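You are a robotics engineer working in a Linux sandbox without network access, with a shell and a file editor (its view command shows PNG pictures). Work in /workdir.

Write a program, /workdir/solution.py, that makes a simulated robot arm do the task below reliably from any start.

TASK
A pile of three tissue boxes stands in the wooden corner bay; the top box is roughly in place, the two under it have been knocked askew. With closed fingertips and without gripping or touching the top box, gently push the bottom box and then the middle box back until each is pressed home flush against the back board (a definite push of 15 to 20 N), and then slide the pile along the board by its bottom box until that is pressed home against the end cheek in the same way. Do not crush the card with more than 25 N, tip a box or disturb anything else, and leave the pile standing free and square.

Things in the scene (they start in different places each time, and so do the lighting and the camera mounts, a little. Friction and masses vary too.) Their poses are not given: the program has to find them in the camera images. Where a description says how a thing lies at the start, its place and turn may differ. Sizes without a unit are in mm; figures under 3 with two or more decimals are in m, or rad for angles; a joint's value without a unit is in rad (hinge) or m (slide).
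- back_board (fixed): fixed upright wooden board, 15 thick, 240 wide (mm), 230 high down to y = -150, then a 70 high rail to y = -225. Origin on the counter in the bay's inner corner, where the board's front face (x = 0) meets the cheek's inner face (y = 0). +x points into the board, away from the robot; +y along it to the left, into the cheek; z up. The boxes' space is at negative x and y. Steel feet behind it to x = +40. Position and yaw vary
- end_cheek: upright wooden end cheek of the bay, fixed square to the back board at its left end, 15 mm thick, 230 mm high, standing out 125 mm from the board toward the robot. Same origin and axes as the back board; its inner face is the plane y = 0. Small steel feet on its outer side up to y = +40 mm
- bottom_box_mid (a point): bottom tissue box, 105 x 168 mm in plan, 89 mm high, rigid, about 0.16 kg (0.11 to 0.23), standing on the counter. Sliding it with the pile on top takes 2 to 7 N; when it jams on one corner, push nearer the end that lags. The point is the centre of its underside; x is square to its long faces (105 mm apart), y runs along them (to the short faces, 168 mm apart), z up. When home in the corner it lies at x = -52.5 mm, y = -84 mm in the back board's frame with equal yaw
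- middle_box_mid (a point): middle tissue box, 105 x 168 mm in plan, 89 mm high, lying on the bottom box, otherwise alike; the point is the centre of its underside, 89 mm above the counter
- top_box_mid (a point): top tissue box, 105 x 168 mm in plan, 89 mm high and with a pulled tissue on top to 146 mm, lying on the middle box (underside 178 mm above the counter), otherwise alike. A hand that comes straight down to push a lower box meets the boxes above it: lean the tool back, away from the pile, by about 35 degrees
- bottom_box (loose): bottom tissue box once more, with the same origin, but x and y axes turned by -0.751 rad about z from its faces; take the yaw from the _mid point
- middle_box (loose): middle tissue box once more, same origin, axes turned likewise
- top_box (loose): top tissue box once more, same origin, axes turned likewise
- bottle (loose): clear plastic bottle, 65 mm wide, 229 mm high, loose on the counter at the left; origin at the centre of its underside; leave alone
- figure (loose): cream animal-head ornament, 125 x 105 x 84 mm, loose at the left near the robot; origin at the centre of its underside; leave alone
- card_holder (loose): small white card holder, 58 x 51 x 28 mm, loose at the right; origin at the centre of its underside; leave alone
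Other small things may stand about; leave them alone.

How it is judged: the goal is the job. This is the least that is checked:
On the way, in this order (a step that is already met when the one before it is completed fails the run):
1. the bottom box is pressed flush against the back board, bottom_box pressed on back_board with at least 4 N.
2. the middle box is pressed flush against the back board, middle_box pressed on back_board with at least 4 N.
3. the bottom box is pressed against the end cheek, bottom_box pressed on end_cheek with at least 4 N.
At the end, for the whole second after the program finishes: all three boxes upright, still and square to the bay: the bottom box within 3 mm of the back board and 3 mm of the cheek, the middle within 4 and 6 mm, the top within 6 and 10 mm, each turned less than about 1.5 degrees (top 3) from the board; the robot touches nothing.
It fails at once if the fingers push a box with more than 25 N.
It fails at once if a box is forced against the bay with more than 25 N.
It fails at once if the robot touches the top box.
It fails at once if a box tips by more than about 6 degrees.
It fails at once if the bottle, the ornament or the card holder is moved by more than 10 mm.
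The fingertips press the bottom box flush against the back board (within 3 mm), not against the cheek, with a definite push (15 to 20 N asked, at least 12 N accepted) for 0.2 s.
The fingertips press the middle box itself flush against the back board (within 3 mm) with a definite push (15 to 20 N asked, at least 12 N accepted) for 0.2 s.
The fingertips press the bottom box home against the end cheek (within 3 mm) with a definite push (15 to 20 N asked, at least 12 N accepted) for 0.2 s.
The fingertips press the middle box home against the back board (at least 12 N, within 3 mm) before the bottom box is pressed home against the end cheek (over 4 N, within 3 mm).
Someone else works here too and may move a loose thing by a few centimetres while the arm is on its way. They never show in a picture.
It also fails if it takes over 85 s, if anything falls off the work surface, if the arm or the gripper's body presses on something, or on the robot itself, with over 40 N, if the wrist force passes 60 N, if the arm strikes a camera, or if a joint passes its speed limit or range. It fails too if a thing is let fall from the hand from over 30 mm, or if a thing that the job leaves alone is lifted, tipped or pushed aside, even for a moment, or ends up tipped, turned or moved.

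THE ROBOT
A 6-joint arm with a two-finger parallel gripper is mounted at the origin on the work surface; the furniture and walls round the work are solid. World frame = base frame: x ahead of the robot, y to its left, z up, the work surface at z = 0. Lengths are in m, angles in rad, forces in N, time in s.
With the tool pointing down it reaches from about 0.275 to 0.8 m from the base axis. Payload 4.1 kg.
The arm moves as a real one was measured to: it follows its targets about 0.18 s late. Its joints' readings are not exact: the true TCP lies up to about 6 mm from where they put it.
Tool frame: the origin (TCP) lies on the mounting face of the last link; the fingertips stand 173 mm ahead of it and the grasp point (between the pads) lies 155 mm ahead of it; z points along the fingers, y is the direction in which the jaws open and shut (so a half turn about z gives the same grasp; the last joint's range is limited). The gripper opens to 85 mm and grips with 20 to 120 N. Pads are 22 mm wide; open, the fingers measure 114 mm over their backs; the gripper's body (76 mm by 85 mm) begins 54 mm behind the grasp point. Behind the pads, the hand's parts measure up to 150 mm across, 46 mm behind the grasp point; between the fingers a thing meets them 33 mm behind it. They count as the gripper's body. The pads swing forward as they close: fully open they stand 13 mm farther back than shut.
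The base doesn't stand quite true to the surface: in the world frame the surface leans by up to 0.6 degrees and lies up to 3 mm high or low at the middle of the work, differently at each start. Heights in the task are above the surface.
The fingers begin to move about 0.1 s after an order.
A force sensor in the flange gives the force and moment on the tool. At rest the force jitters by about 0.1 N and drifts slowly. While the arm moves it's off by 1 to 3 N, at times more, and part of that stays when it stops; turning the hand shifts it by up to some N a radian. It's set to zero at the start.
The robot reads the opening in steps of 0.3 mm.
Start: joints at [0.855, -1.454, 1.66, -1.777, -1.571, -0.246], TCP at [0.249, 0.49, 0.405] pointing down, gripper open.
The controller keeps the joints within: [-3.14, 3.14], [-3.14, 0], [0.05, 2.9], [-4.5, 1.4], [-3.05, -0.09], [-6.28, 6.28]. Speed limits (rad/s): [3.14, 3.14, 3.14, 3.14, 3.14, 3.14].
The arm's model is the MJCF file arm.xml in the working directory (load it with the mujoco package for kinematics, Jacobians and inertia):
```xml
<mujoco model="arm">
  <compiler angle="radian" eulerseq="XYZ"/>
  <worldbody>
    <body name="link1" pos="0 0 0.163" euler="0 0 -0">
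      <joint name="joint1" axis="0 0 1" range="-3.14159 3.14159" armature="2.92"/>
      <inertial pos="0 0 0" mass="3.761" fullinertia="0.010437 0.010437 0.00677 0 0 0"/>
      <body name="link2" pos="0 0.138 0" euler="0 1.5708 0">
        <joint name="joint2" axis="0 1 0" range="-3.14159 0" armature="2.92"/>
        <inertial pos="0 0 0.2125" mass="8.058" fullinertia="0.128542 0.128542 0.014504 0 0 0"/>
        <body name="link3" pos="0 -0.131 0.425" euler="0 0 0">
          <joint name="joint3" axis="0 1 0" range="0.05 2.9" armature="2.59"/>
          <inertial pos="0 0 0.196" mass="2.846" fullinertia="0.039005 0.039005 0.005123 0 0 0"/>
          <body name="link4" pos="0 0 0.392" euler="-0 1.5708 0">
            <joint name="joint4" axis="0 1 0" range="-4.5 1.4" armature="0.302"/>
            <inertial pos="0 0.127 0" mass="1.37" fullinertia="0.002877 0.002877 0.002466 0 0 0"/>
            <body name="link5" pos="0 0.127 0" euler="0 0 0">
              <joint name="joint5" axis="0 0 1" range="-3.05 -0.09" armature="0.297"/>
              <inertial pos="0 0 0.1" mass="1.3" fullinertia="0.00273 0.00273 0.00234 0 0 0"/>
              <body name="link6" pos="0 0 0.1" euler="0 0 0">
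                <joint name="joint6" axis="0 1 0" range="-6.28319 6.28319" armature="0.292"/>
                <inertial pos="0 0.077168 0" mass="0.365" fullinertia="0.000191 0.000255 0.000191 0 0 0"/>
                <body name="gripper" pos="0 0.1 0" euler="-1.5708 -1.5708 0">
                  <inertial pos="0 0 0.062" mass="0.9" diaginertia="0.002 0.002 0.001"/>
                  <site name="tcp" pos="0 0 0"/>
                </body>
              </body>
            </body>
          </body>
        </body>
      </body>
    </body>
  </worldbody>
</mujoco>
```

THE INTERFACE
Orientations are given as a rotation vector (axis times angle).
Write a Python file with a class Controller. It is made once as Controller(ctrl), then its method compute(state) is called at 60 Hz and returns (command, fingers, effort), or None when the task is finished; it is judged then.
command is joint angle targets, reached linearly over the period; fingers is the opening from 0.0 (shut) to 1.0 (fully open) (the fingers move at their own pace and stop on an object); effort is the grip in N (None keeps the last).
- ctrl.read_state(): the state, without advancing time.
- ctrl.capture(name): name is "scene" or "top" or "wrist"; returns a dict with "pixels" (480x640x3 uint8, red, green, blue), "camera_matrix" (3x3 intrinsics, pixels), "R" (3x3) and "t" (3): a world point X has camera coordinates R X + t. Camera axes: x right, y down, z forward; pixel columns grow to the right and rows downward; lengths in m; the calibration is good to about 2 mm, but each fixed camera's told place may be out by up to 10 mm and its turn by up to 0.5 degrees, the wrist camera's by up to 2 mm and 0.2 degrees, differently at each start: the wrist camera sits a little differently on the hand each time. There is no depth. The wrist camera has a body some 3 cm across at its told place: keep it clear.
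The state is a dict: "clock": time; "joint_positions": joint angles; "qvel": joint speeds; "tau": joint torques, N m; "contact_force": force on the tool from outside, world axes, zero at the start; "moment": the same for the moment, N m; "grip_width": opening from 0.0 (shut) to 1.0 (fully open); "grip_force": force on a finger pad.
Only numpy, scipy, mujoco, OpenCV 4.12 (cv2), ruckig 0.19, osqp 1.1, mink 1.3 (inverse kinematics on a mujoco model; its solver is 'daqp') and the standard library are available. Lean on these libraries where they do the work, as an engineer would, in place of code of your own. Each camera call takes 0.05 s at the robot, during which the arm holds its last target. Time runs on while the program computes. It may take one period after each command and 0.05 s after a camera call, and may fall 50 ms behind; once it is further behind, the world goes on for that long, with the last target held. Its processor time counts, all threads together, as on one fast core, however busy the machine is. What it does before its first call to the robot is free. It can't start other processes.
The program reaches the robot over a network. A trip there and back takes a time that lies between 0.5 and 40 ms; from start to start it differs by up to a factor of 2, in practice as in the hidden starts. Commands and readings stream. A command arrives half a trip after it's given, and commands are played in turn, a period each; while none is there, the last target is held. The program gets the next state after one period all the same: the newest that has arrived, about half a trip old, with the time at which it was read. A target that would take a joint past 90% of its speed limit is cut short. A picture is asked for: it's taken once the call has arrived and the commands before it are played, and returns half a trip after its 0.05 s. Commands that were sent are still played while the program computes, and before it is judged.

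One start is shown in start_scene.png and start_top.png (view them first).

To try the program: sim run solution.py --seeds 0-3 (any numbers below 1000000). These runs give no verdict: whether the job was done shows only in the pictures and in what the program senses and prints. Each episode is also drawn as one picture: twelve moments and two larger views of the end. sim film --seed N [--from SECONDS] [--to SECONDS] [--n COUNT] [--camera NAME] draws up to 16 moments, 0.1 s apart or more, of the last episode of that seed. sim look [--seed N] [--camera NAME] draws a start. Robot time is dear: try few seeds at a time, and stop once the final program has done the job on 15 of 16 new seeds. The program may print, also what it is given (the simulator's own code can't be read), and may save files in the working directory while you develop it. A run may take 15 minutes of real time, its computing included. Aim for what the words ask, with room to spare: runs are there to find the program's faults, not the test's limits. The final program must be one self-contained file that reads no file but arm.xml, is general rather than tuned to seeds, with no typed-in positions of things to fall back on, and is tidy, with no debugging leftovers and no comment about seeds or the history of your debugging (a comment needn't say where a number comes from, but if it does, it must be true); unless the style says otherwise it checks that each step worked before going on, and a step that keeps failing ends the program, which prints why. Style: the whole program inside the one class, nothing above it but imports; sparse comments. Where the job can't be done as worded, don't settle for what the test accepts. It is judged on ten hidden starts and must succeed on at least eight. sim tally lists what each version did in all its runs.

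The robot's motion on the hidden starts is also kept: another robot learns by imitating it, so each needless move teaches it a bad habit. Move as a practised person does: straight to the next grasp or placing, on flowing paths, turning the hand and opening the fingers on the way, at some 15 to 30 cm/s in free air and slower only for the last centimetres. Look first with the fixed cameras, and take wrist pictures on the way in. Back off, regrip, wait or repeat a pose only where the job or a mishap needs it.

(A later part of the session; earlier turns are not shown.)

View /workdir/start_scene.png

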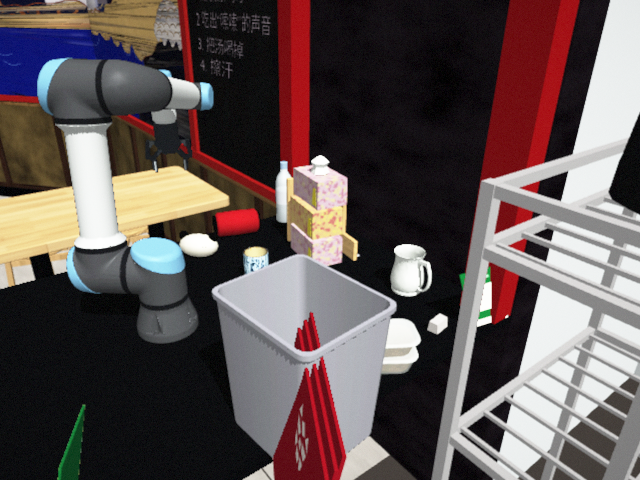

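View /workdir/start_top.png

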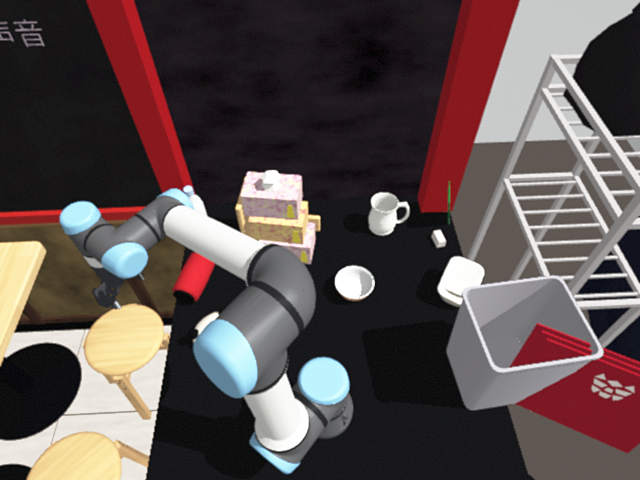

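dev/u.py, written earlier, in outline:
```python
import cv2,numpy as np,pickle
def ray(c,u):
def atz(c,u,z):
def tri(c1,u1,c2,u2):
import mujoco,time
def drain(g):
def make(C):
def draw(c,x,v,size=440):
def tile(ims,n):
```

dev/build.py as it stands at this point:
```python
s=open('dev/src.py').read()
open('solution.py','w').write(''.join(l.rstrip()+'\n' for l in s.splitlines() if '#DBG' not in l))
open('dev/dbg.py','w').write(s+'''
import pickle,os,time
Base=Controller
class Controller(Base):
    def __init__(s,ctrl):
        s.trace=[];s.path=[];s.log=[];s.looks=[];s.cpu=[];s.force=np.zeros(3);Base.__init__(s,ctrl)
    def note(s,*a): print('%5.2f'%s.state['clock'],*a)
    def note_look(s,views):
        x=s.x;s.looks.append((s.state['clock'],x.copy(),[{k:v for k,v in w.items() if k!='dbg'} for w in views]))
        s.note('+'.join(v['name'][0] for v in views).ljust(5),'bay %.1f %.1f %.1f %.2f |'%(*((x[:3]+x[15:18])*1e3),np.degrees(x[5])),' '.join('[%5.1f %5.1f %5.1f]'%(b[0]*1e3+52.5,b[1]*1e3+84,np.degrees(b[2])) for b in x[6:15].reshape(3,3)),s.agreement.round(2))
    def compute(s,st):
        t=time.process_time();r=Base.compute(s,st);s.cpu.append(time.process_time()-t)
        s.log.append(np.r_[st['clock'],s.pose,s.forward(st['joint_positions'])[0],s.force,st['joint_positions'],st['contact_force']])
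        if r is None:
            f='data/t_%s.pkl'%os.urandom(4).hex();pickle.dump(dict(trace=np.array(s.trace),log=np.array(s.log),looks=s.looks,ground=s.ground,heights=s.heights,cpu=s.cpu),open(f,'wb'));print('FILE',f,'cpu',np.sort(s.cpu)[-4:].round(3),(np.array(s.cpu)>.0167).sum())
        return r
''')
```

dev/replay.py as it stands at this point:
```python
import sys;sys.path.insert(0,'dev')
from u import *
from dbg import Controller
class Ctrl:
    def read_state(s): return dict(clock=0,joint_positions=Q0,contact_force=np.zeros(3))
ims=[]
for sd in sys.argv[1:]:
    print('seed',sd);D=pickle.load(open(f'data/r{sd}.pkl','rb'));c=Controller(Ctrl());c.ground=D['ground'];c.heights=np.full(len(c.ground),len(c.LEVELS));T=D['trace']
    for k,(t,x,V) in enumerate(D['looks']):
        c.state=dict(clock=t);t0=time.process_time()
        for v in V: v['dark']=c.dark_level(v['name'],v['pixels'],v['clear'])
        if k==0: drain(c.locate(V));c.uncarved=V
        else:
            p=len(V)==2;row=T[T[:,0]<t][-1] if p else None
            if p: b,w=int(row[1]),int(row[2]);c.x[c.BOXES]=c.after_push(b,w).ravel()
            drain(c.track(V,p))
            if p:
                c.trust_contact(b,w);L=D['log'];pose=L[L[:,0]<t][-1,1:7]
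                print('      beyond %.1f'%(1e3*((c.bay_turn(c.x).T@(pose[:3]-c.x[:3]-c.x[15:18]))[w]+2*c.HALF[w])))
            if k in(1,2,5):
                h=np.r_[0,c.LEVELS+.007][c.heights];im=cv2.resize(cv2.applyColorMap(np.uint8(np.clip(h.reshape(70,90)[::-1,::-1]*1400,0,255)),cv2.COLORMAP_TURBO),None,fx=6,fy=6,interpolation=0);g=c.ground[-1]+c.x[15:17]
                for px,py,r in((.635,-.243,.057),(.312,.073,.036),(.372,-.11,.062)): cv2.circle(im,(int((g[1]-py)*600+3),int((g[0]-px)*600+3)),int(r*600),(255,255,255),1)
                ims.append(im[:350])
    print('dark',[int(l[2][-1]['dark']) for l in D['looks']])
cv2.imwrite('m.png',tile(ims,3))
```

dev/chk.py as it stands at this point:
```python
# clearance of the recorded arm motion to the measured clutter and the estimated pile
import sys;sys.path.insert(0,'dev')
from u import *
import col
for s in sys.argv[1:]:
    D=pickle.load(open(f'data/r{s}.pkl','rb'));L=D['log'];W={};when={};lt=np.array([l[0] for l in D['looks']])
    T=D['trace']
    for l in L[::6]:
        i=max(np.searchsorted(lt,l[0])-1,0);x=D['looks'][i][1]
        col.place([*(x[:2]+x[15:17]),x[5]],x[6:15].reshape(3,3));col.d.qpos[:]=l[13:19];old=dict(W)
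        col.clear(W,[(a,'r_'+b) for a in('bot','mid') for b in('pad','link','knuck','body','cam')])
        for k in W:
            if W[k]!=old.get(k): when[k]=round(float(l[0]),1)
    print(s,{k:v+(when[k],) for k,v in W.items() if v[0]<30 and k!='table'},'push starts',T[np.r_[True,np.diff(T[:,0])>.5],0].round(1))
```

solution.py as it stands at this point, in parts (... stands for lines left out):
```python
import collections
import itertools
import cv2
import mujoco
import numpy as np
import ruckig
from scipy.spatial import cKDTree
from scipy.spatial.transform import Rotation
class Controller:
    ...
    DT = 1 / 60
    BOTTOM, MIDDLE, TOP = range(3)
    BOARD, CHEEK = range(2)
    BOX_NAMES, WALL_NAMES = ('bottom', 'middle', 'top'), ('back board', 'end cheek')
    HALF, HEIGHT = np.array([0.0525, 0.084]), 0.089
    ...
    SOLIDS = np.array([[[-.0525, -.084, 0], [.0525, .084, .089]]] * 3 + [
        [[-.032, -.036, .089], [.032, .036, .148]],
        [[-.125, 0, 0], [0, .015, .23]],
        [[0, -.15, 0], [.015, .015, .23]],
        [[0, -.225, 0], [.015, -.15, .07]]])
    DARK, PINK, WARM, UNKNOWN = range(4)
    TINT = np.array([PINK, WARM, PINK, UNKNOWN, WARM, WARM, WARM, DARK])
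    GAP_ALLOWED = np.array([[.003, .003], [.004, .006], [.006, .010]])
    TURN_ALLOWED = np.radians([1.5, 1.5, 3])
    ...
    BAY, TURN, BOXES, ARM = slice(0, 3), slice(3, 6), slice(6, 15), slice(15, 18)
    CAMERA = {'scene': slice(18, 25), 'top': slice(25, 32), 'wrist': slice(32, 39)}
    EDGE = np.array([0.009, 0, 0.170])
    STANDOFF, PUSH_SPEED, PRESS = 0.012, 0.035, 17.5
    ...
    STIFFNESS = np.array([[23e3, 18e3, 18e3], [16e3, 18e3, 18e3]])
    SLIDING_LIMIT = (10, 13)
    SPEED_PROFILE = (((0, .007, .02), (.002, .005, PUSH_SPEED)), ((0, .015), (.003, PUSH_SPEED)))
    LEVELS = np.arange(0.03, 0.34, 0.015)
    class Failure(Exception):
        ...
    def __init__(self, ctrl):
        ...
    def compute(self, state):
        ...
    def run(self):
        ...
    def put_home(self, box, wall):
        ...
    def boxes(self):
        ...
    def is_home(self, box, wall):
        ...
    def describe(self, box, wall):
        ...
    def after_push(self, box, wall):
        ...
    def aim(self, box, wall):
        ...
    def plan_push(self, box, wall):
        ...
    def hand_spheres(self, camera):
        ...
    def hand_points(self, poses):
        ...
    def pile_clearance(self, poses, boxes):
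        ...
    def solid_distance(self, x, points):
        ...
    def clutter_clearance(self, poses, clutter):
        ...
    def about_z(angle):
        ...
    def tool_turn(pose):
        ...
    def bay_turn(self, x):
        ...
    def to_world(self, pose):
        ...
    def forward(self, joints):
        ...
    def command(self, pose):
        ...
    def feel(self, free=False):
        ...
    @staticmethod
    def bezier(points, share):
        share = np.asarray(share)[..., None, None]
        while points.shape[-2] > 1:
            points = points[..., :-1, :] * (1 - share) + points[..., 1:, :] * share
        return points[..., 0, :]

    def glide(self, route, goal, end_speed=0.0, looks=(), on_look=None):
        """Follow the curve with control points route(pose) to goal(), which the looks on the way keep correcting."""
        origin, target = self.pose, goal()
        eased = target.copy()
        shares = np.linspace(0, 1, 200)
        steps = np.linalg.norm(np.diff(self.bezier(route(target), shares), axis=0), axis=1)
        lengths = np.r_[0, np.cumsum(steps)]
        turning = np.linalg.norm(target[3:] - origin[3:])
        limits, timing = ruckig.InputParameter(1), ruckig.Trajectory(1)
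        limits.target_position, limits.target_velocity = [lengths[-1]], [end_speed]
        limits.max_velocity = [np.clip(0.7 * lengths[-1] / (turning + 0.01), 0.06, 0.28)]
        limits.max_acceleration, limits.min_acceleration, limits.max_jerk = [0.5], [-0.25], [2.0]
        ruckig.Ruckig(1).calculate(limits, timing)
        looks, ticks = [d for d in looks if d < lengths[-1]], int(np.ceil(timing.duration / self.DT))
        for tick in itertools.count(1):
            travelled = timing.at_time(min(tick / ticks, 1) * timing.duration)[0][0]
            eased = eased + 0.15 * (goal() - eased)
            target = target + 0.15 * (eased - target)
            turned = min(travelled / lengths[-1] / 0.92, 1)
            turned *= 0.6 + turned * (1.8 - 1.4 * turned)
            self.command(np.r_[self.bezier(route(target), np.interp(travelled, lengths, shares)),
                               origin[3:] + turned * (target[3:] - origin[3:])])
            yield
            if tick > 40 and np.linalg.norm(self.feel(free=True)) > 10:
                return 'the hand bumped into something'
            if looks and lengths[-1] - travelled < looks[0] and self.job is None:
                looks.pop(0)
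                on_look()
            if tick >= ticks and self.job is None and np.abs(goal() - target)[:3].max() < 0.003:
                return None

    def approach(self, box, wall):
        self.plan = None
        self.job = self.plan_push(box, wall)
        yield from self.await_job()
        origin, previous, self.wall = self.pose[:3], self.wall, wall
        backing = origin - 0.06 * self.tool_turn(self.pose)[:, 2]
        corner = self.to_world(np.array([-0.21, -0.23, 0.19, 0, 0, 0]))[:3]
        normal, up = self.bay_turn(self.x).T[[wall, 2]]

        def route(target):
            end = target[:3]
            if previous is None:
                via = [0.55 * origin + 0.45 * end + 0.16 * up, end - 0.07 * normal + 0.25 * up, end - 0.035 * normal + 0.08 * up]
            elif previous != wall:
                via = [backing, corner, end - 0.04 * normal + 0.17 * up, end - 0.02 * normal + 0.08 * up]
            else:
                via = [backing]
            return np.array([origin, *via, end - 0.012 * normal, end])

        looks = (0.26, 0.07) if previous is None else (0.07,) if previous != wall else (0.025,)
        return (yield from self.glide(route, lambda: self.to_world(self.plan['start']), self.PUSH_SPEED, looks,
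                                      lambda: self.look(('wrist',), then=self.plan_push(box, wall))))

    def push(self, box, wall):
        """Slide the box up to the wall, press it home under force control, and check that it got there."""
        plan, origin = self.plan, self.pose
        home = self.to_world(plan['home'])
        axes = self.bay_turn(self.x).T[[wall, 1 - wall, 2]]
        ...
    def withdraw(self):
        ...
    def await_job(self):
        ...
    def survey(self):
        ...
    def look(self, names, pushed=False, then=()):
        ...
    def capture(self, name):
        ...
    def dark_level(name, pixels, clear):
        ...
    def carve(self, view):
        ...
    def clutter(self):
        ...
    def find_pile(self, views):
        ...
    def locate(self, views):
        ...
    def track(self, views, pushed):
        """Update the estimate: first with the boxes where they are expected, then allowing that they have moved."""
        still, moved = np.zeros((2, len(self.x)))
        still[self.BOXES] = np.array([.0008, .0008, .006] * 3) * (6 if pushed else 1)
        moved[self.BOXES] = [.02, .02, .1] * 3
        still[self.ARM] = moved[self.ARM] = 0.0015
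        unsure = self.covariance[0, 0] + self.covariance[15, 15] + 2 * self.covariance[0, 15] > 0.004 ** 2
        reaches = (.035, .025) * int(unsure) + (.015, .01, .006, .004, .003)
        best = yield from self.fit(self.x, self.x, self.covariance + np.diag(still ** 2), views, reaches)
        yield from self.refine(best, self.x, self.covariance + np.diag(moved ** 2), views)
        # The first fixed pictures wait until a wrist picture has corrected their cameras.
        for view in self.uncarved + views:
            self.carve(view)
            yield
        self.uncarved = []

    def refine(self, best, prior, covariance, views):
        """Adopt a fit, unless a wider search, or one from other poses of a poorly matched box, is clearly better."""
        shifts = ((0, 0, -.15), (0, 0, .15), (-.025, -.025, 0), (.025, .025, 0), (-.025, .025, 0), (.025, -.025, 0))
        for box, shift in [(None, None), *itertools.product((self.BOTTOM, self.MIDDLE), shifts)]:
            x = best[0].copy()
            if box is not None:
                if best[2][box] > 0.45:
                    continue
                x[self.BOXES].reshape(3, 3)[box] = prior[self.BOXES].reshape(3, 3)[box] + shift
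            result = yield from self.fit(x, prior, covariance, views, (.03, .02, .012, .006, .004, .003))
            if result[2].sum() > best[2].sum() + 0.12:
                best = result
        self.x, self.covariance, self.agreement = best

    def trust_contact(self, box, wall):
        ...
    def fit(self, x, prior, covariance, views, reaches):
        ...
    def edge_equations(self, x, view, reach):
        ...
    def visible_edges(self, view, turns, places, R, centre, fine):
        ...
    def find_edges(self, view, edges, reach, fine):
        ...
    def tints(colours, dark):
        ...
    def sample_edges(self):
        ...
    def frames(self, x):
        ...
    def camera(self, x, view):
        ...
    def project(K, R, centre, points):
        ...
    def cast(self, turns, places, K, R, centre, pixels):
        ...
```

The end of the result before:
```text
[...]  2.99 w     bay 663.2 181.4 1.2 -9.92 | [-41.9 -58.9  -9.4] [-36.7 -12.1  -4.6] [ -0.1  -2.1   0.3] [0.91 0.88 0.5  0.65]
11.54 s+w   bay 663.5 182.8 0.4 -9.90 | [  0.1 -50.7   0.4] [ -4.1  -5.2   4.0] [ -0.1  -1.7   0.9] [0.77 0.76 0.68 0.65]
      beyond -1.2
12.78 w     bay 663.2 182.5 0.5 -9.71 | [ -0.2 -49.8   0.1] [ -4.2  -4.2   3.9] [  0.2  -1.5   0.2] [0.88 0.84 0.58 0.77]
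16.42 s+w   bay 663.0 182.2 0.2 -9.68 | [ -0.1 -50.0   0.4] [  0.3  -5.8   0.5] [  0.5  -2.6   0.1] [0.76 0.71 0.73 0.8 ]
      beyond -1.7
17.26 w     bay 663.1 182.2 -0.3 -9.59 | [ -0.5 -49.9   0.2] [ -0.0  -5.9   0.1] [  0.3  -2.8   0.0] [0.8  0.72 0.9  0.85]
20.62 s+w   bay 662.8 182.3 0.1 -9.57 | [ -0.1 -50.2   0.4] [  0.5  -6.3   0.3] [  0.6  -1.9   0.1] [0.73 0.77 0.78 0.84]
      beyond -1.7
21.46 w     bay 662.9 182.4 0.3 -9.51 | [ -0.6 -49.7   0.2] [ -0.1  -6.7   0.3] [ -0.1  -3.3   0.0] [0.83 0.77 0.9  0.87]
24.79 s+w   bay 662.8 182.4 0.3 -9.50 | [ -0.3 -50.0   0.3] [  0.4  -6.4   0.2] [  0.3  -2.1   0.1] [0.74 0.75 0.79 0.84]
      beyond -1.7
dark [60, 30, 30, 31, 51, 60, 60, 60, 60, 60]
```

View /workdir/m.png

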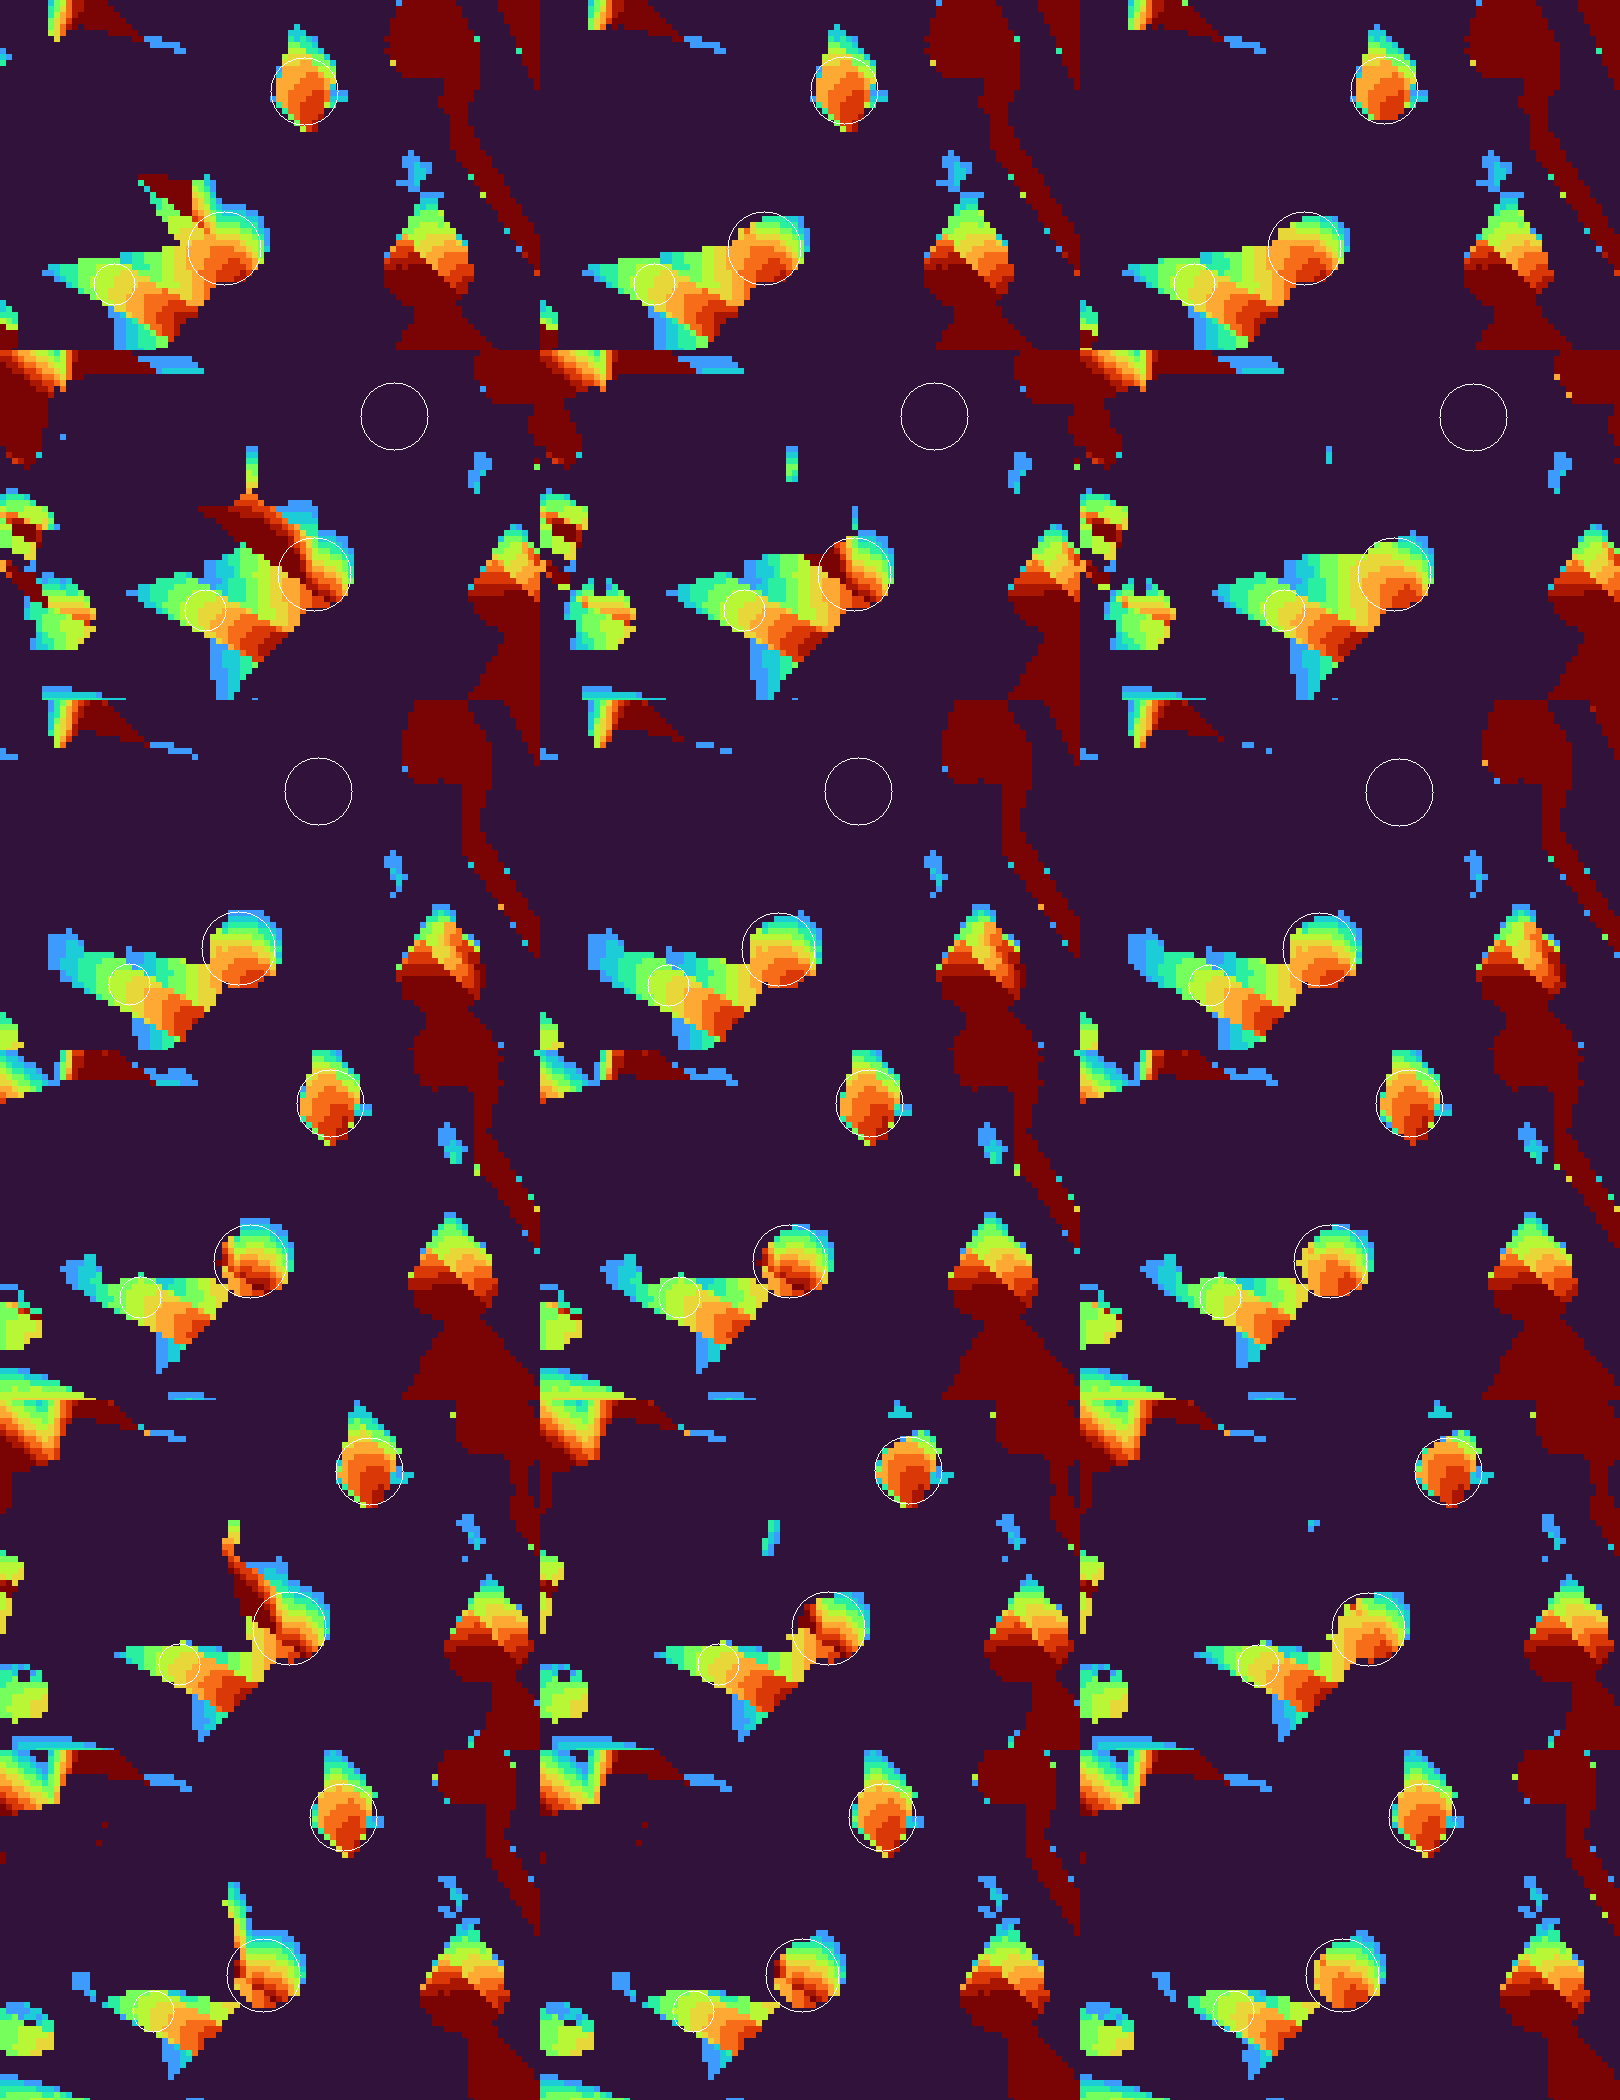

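```bash
cd /workdir; python - <<'E'
s=open('dev/src.py').read()
s=s.replace("""        still, moved = np.zeros((2, len(self.x)))
        still[self.BOXES] = np.array([.0008, .0008, .006] * 3) * (6 if pushed else 1)
        moved[self.BOXES] = [.02, .02, .1] * 3
        still[self.ARM] = moved[self.ARM] = 0.0015
        unsure = self.covariance[0, 0] + self.covariance[15, 15] + 2 * self.covariance[0, 15] > 0.004 ** 2
        reaches = (.035, .025) * int(unsure) + (.015, .01, .006, .004, .003)
        best = yield from self.fit(self.x, self.x, self.covariance + np.diag(still ** 2), views, reaches)
        yield from self.refine(best, self.x, self.covariance + np.diag(moved ** 2), views)
""","""        change = np.zeros(len(self.x))
        change[self.BOXES], change[self.ARM] = np.array([.0008, .0008, .006] * 3) * (6 if pushed else 1), 0.0015
        reaches = (.035, .025, .015, .01, .006, .004, .003)[0 if self.uncarved else 2:]
        best = yield from self.fit(self.x, self.x, self.covariance + np.diag(change ** 2), views, reaches)
        change[self.BOXES].reshape(3, 3)[:3 if best[2][self.TOP] < 0.35 else 2] = .02, .02, .1
        yield from self.refine(best, self.x, self.covariance + np.diag(change ** 2), views)
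""")
s=s.replace("""            if result[2].sum() > best[2].sum() + 0.12:
""","""            gain = result[2] - best[2]
            if gain[:3].max() > 0.13 and gain.sum() > 0.1:
""")
s=s.replace("""        looks = (0.26, 0.07) if previous is None else (0.07,) if previous != wall else (0.025,)
        return (yield from self.glide(route, lambda: self.to_world(self.plan['start']), self.PUSH_SPEED, looks,
                                      lambda: self.look(('wrist',), then=self.plan_push(box, wall))))
""","""        if previous is None:
            looks = [(0.26, ['wrist']), (0.08, ['wrist', 'scene'])]
        else:
            looks = [(0.025 if previous == wall else 0.07, ['wrist'])]
        return (yield from self.glide(route, lambda: self.to_world(self.plan['start']), self.PUSH_SPEED, looks,
                                      lambda: self.plan_push(box, wall)))
""")
s=s.replace("looks=(), on_look=None):","looks=(), replan=None):")
s=s.replace("looks, ticks = [d for d in looks if d < lengths[-1]], int(","looks, ticks = list(looks), int(")
s=s.replace("""            if looks and lengths[-1] - travelled < looks[0] and self.job is None:
                looks.pop(0)
                on_look()
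""","""            if looks and lengths[-1] - travelled < looks[0][0] and self.job is None:
                self.look(looks.pop(0)[1], then=replan())
""")
open('dev/src.py','w').write(s)
s=open('dev/replay.py').read().replace("p=len(V)==2;","p=len(V)==2 and V[0]['name']=='scene';")
open('dev/replay.py','w').write(s)
E
python dev/build.py; python dev/replay.py 0 1 2 3 4 5 | grep -E "seed|^ [0-3]\.|^1[0-4]"; python -c "
import sys;sys.path.insert(0,'dev')
from u import *
o=[]
for s in range(6):
  D=pickle.load(open(f'data/r{s}.pkl','rb'));a=D['looks'][0][2];b=[l[2] for l in D['looks'] if l[2][0]['name']=='scene'][-1]
  A,B=a[0]['pixels'],b[0]['pixels'];o.append(cv2.resize(np.dstack([A[...,0],A[...,0],B[...,0]])[130:400,140:520],None,fx=1.6,fy=1.6))
cv2.imwrite('m.png',tile(o,3))"
```

View /workdir/m.png

```text
seed 0
 0.00 s+t   bay 689.4 118.6 0.3 -14.82 | [-30.5 -45.6   5.7] [-28.8 -13.1  -9.2] [  0.2  -7.7   0.4] [0.61 0.77 0.78 0.83]
 1.97 w     bay 694.2 120.9 0.7 -14.60 | [-30.3 -45.2   5.4] [-28.9 -13.0  -9.4] [  0.3  -7.5   0.3] [0.87 0.5  0.5  0.55]
 2.64 w     bay 691.9 121.8 3.2 -14.61 | [-30.3 -44.6   5.3] [-28.7 -12.6  -9.5] [  0.1  -7.6   0.2] [0.89 0.81 0.89 0.34]
 3.21 w     bay 692.4 121.3 2.9 -14.63 | [-30.4 -44.2   5.3] [-29.1 -12.6  -9.4] [ -0.4  -7.5   0.2] [0.9  0.81 0.74 0.57]
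11.59 s+w   bay 692.0 121.3 2.9 -14.60 | [  0.5 -50.4   0.2] [-11.0 -15.3  -7.7] [ -0.1  -8.4   1.7] [0.71 0.71 0.81 0.78]
12.75 w     bay 692.4 121.6 2.7 -14.53 | [  0.1 -50.3   0.1] [-11.9 -17.0  -7.9] [ -1.0  -9.0   1.6] [0.86 0.86 0.8  0.71]
seed 1
 0.00 s+t   bay 649.3 269.7 -0.1 2.06 | [-37.6 -58.5  -0.9] [-27.5 -22.9   0.8] [ -0.5  -3.4  -0.0] [0.79 0.72 0.78 0.63]
 1.73 w     bay 656.5 264.0 0.1 2.08 | [-37.4 -57.7  -1.3] [-27.8 -22.6   0.8] [ -0.7  -3.1  -0.1] [0.86 0.74 0.5  0.64]
 2.40 w     bay 657.3 262.5 0.0 1.96 | [-37.3 -57.4  -1.4] [-28.2 -21.7   1.2] [  0.0  -2.7   0.2] [0.71 0.7  0.71 0.62]
 2.97 w     bay 658.3 261.9 -0.9 1.99 | [-37.9 -57.2  -1.6] [-29.0 -21.4   1.2] [ -0.8  -2.5   0.3] [0.65 0.76 0.78 0.64]
10.90 s+w   bay 658.0 262.0 -1.8 1.98 | [  0.5 -56.2   0.4] [ -0.5 -21.0   1.9] [ -0.9  -1.1   1.3] [0.86 0.75 0.73 0.61]
12.03 w     bay 658.2 262.5 -1.8 2.16 | [ -0.1 -56.2   0.1] [ -1.1 -21.0   1.7] [ -1.5  -1.3   1.6] [0.67 0.81 0.79 0.8 ]
seed 2
 0.00 s+t   bay 690.3 143.1 0.1 -13.42 | [-33.6 -51.7  -9.0] [-34.4 -16.9  -4.9] [ -0.8  -5.2   0.9] [0.62 0.63 0.74 0.79]
 2.33 w     bay 694.4 135.1 1.3 -13.63 | [-33.2 -50.0  -9.2] [-33.2 -15.6  -6.1] [ -0.3  -4.7   0.7] [0.83 0.77 0.73 0.37]
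 3.15 w     bay 694.0 135.4 0.0 -13.61 | [-33.0 -49.9  -9.1] [-33.0 -15.6  -6.2] [ -0.7  -4.7   0.5] [0.91 0.87 0.79 0.83]
11.28 s+w   bay 694.7 136.4 -0.9 -13.56 | [  0.5 -42.1   0.6] [ -5.4  -8.7   3.5] [ -0.4  -3.1   1.5] [0.73 0.83 0.77 0.68]
12.47 w     bay 694.4 137.6 -1.1 -13.17 | [ -0.0 -42.0   0.2] [ -5.6  -8.5   3.1] [ -0.7  -3.0   0.8] [0.87 0.88 0.45 0.83]
seed 3
 0.00 s+t   bay 627.0 163.6 -0.4 -3.69 | [-42.2 -58.1  -6.7] [-27.1 -21.7  -0.3] [ -1.3  -4.5  -0.1] [0.58 0.7  0.73 0.86]
 2.26 w     bay 634.7 158.5 1.0 -3.72 | [-42.1 -56.8  -7.7] [-26.8 -20.6  -0.1] [ -0.9  -4.2  -0.2] [0.89 0.77 0.69 0.35]
 3.08 w     bay 635.1 157.1 0.3 -3.86 | [-42.4 -57.2  -7.6] [-27.3 -20.9   0.1] [ -1.5  -4.2  -0.3] [0.94 0.87 0.8  0.76]
10.51 s+w   bay 634.8 158.0 -0.2 -3.83 | [ -0.4 -51.0  -0.2] [ -3.6 -15.8   2.7] [ -1.3  -1.5   0.2] [0.76 0.66 0.71 0.68]
11.73 w     bay 635.4 157.7 -0.2 -4.07 | [ -0.3 -50.5   0.0] [ -4.8 -15.3   4.8] [ -0.1  -1.1   0.1] [0.9  0.79 0.45 0.76]
seed 4
 0.00 s+t   bay 654.9 227.1 -0.0 -13.02 | [-33.2 -59.2  -6.2] [-23.9 -16.5   0.5] [  0.3  -3.8   0.5] [0.75 0.67 0.8  0.77]
 2.00 w     bay 674.3 224.8 1.9 -13.29 | [-32.8 -57.9  -6.6] [-23.3 -15.6   0.1] [  0.5  -3.0   0.5] [0.87 0.88 0.81 0.54]
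 2.85 w     bay 674.2 223.2 1.5 -13.37 | [-33.1 -58.4  -6.6] [-23.7 -15.8   0.1] [ -0.2  -2.7   0.4] [0.85 0.84 0.69 0.62]
13.03 s+w   bay 674.9 223.8 1.1 -13.36 | [  0.4 -53.3   0.5] [ -3.4 -10.8   4.2] [  1.4  -1.3   1.0] [0.83 0.69 0.75 0.58]
14.23 w     bay 675.1 224.1 0.4 -13.17 | [ -0.1 -52.2   0.1] [ -4.1 -10.7   4.4] [  0.4  -1.2   0.6] [0.83 0.78 0.82 0.7 ]
seed 5
 0.00 s+t   bay 649.6 184.3 -0.3 -9.65 | [-41.8 -59.5  -8.8] [-36.7 -12.0  -3.7] [ -0.0  -2.4   0.3] [0.58 0.66 0.61 0.8 ]
 2.44 w     bay 663.3 182.5 1.4 -9.94 | [-41.5 -58.3  -9.3] [-36.1 -11.8  -4.4] [  0.2  -2.0   0.3] [0.83 0.85 0.84 0.51]
 2.99 w     bay 663.2 181.4 1.2 -9.92 | [-41.9 -58.9  -9.4] [-36.7 -12.1  -4.6] [ -0.1  -2.1   0.3] [0.91 0.88 0.5  0.65]
11.54 s+w   bay 663.5 182.8 0.4 -9.90 | [  0.1 -50.7   0.4] [ -4.1  -5.2   4.0] [ -0.1  -1.7   0.9] [0.77 0.76 0.68 0.65]
12.78 w     bay 663.2 182.5 0.5 -9.71 | [ -0.2 -49.8   0.1] [ -4.2  -4.2   3.9] [  0.2  -1.5   0.2] [0.88 0.84 0.58 0.77]
```

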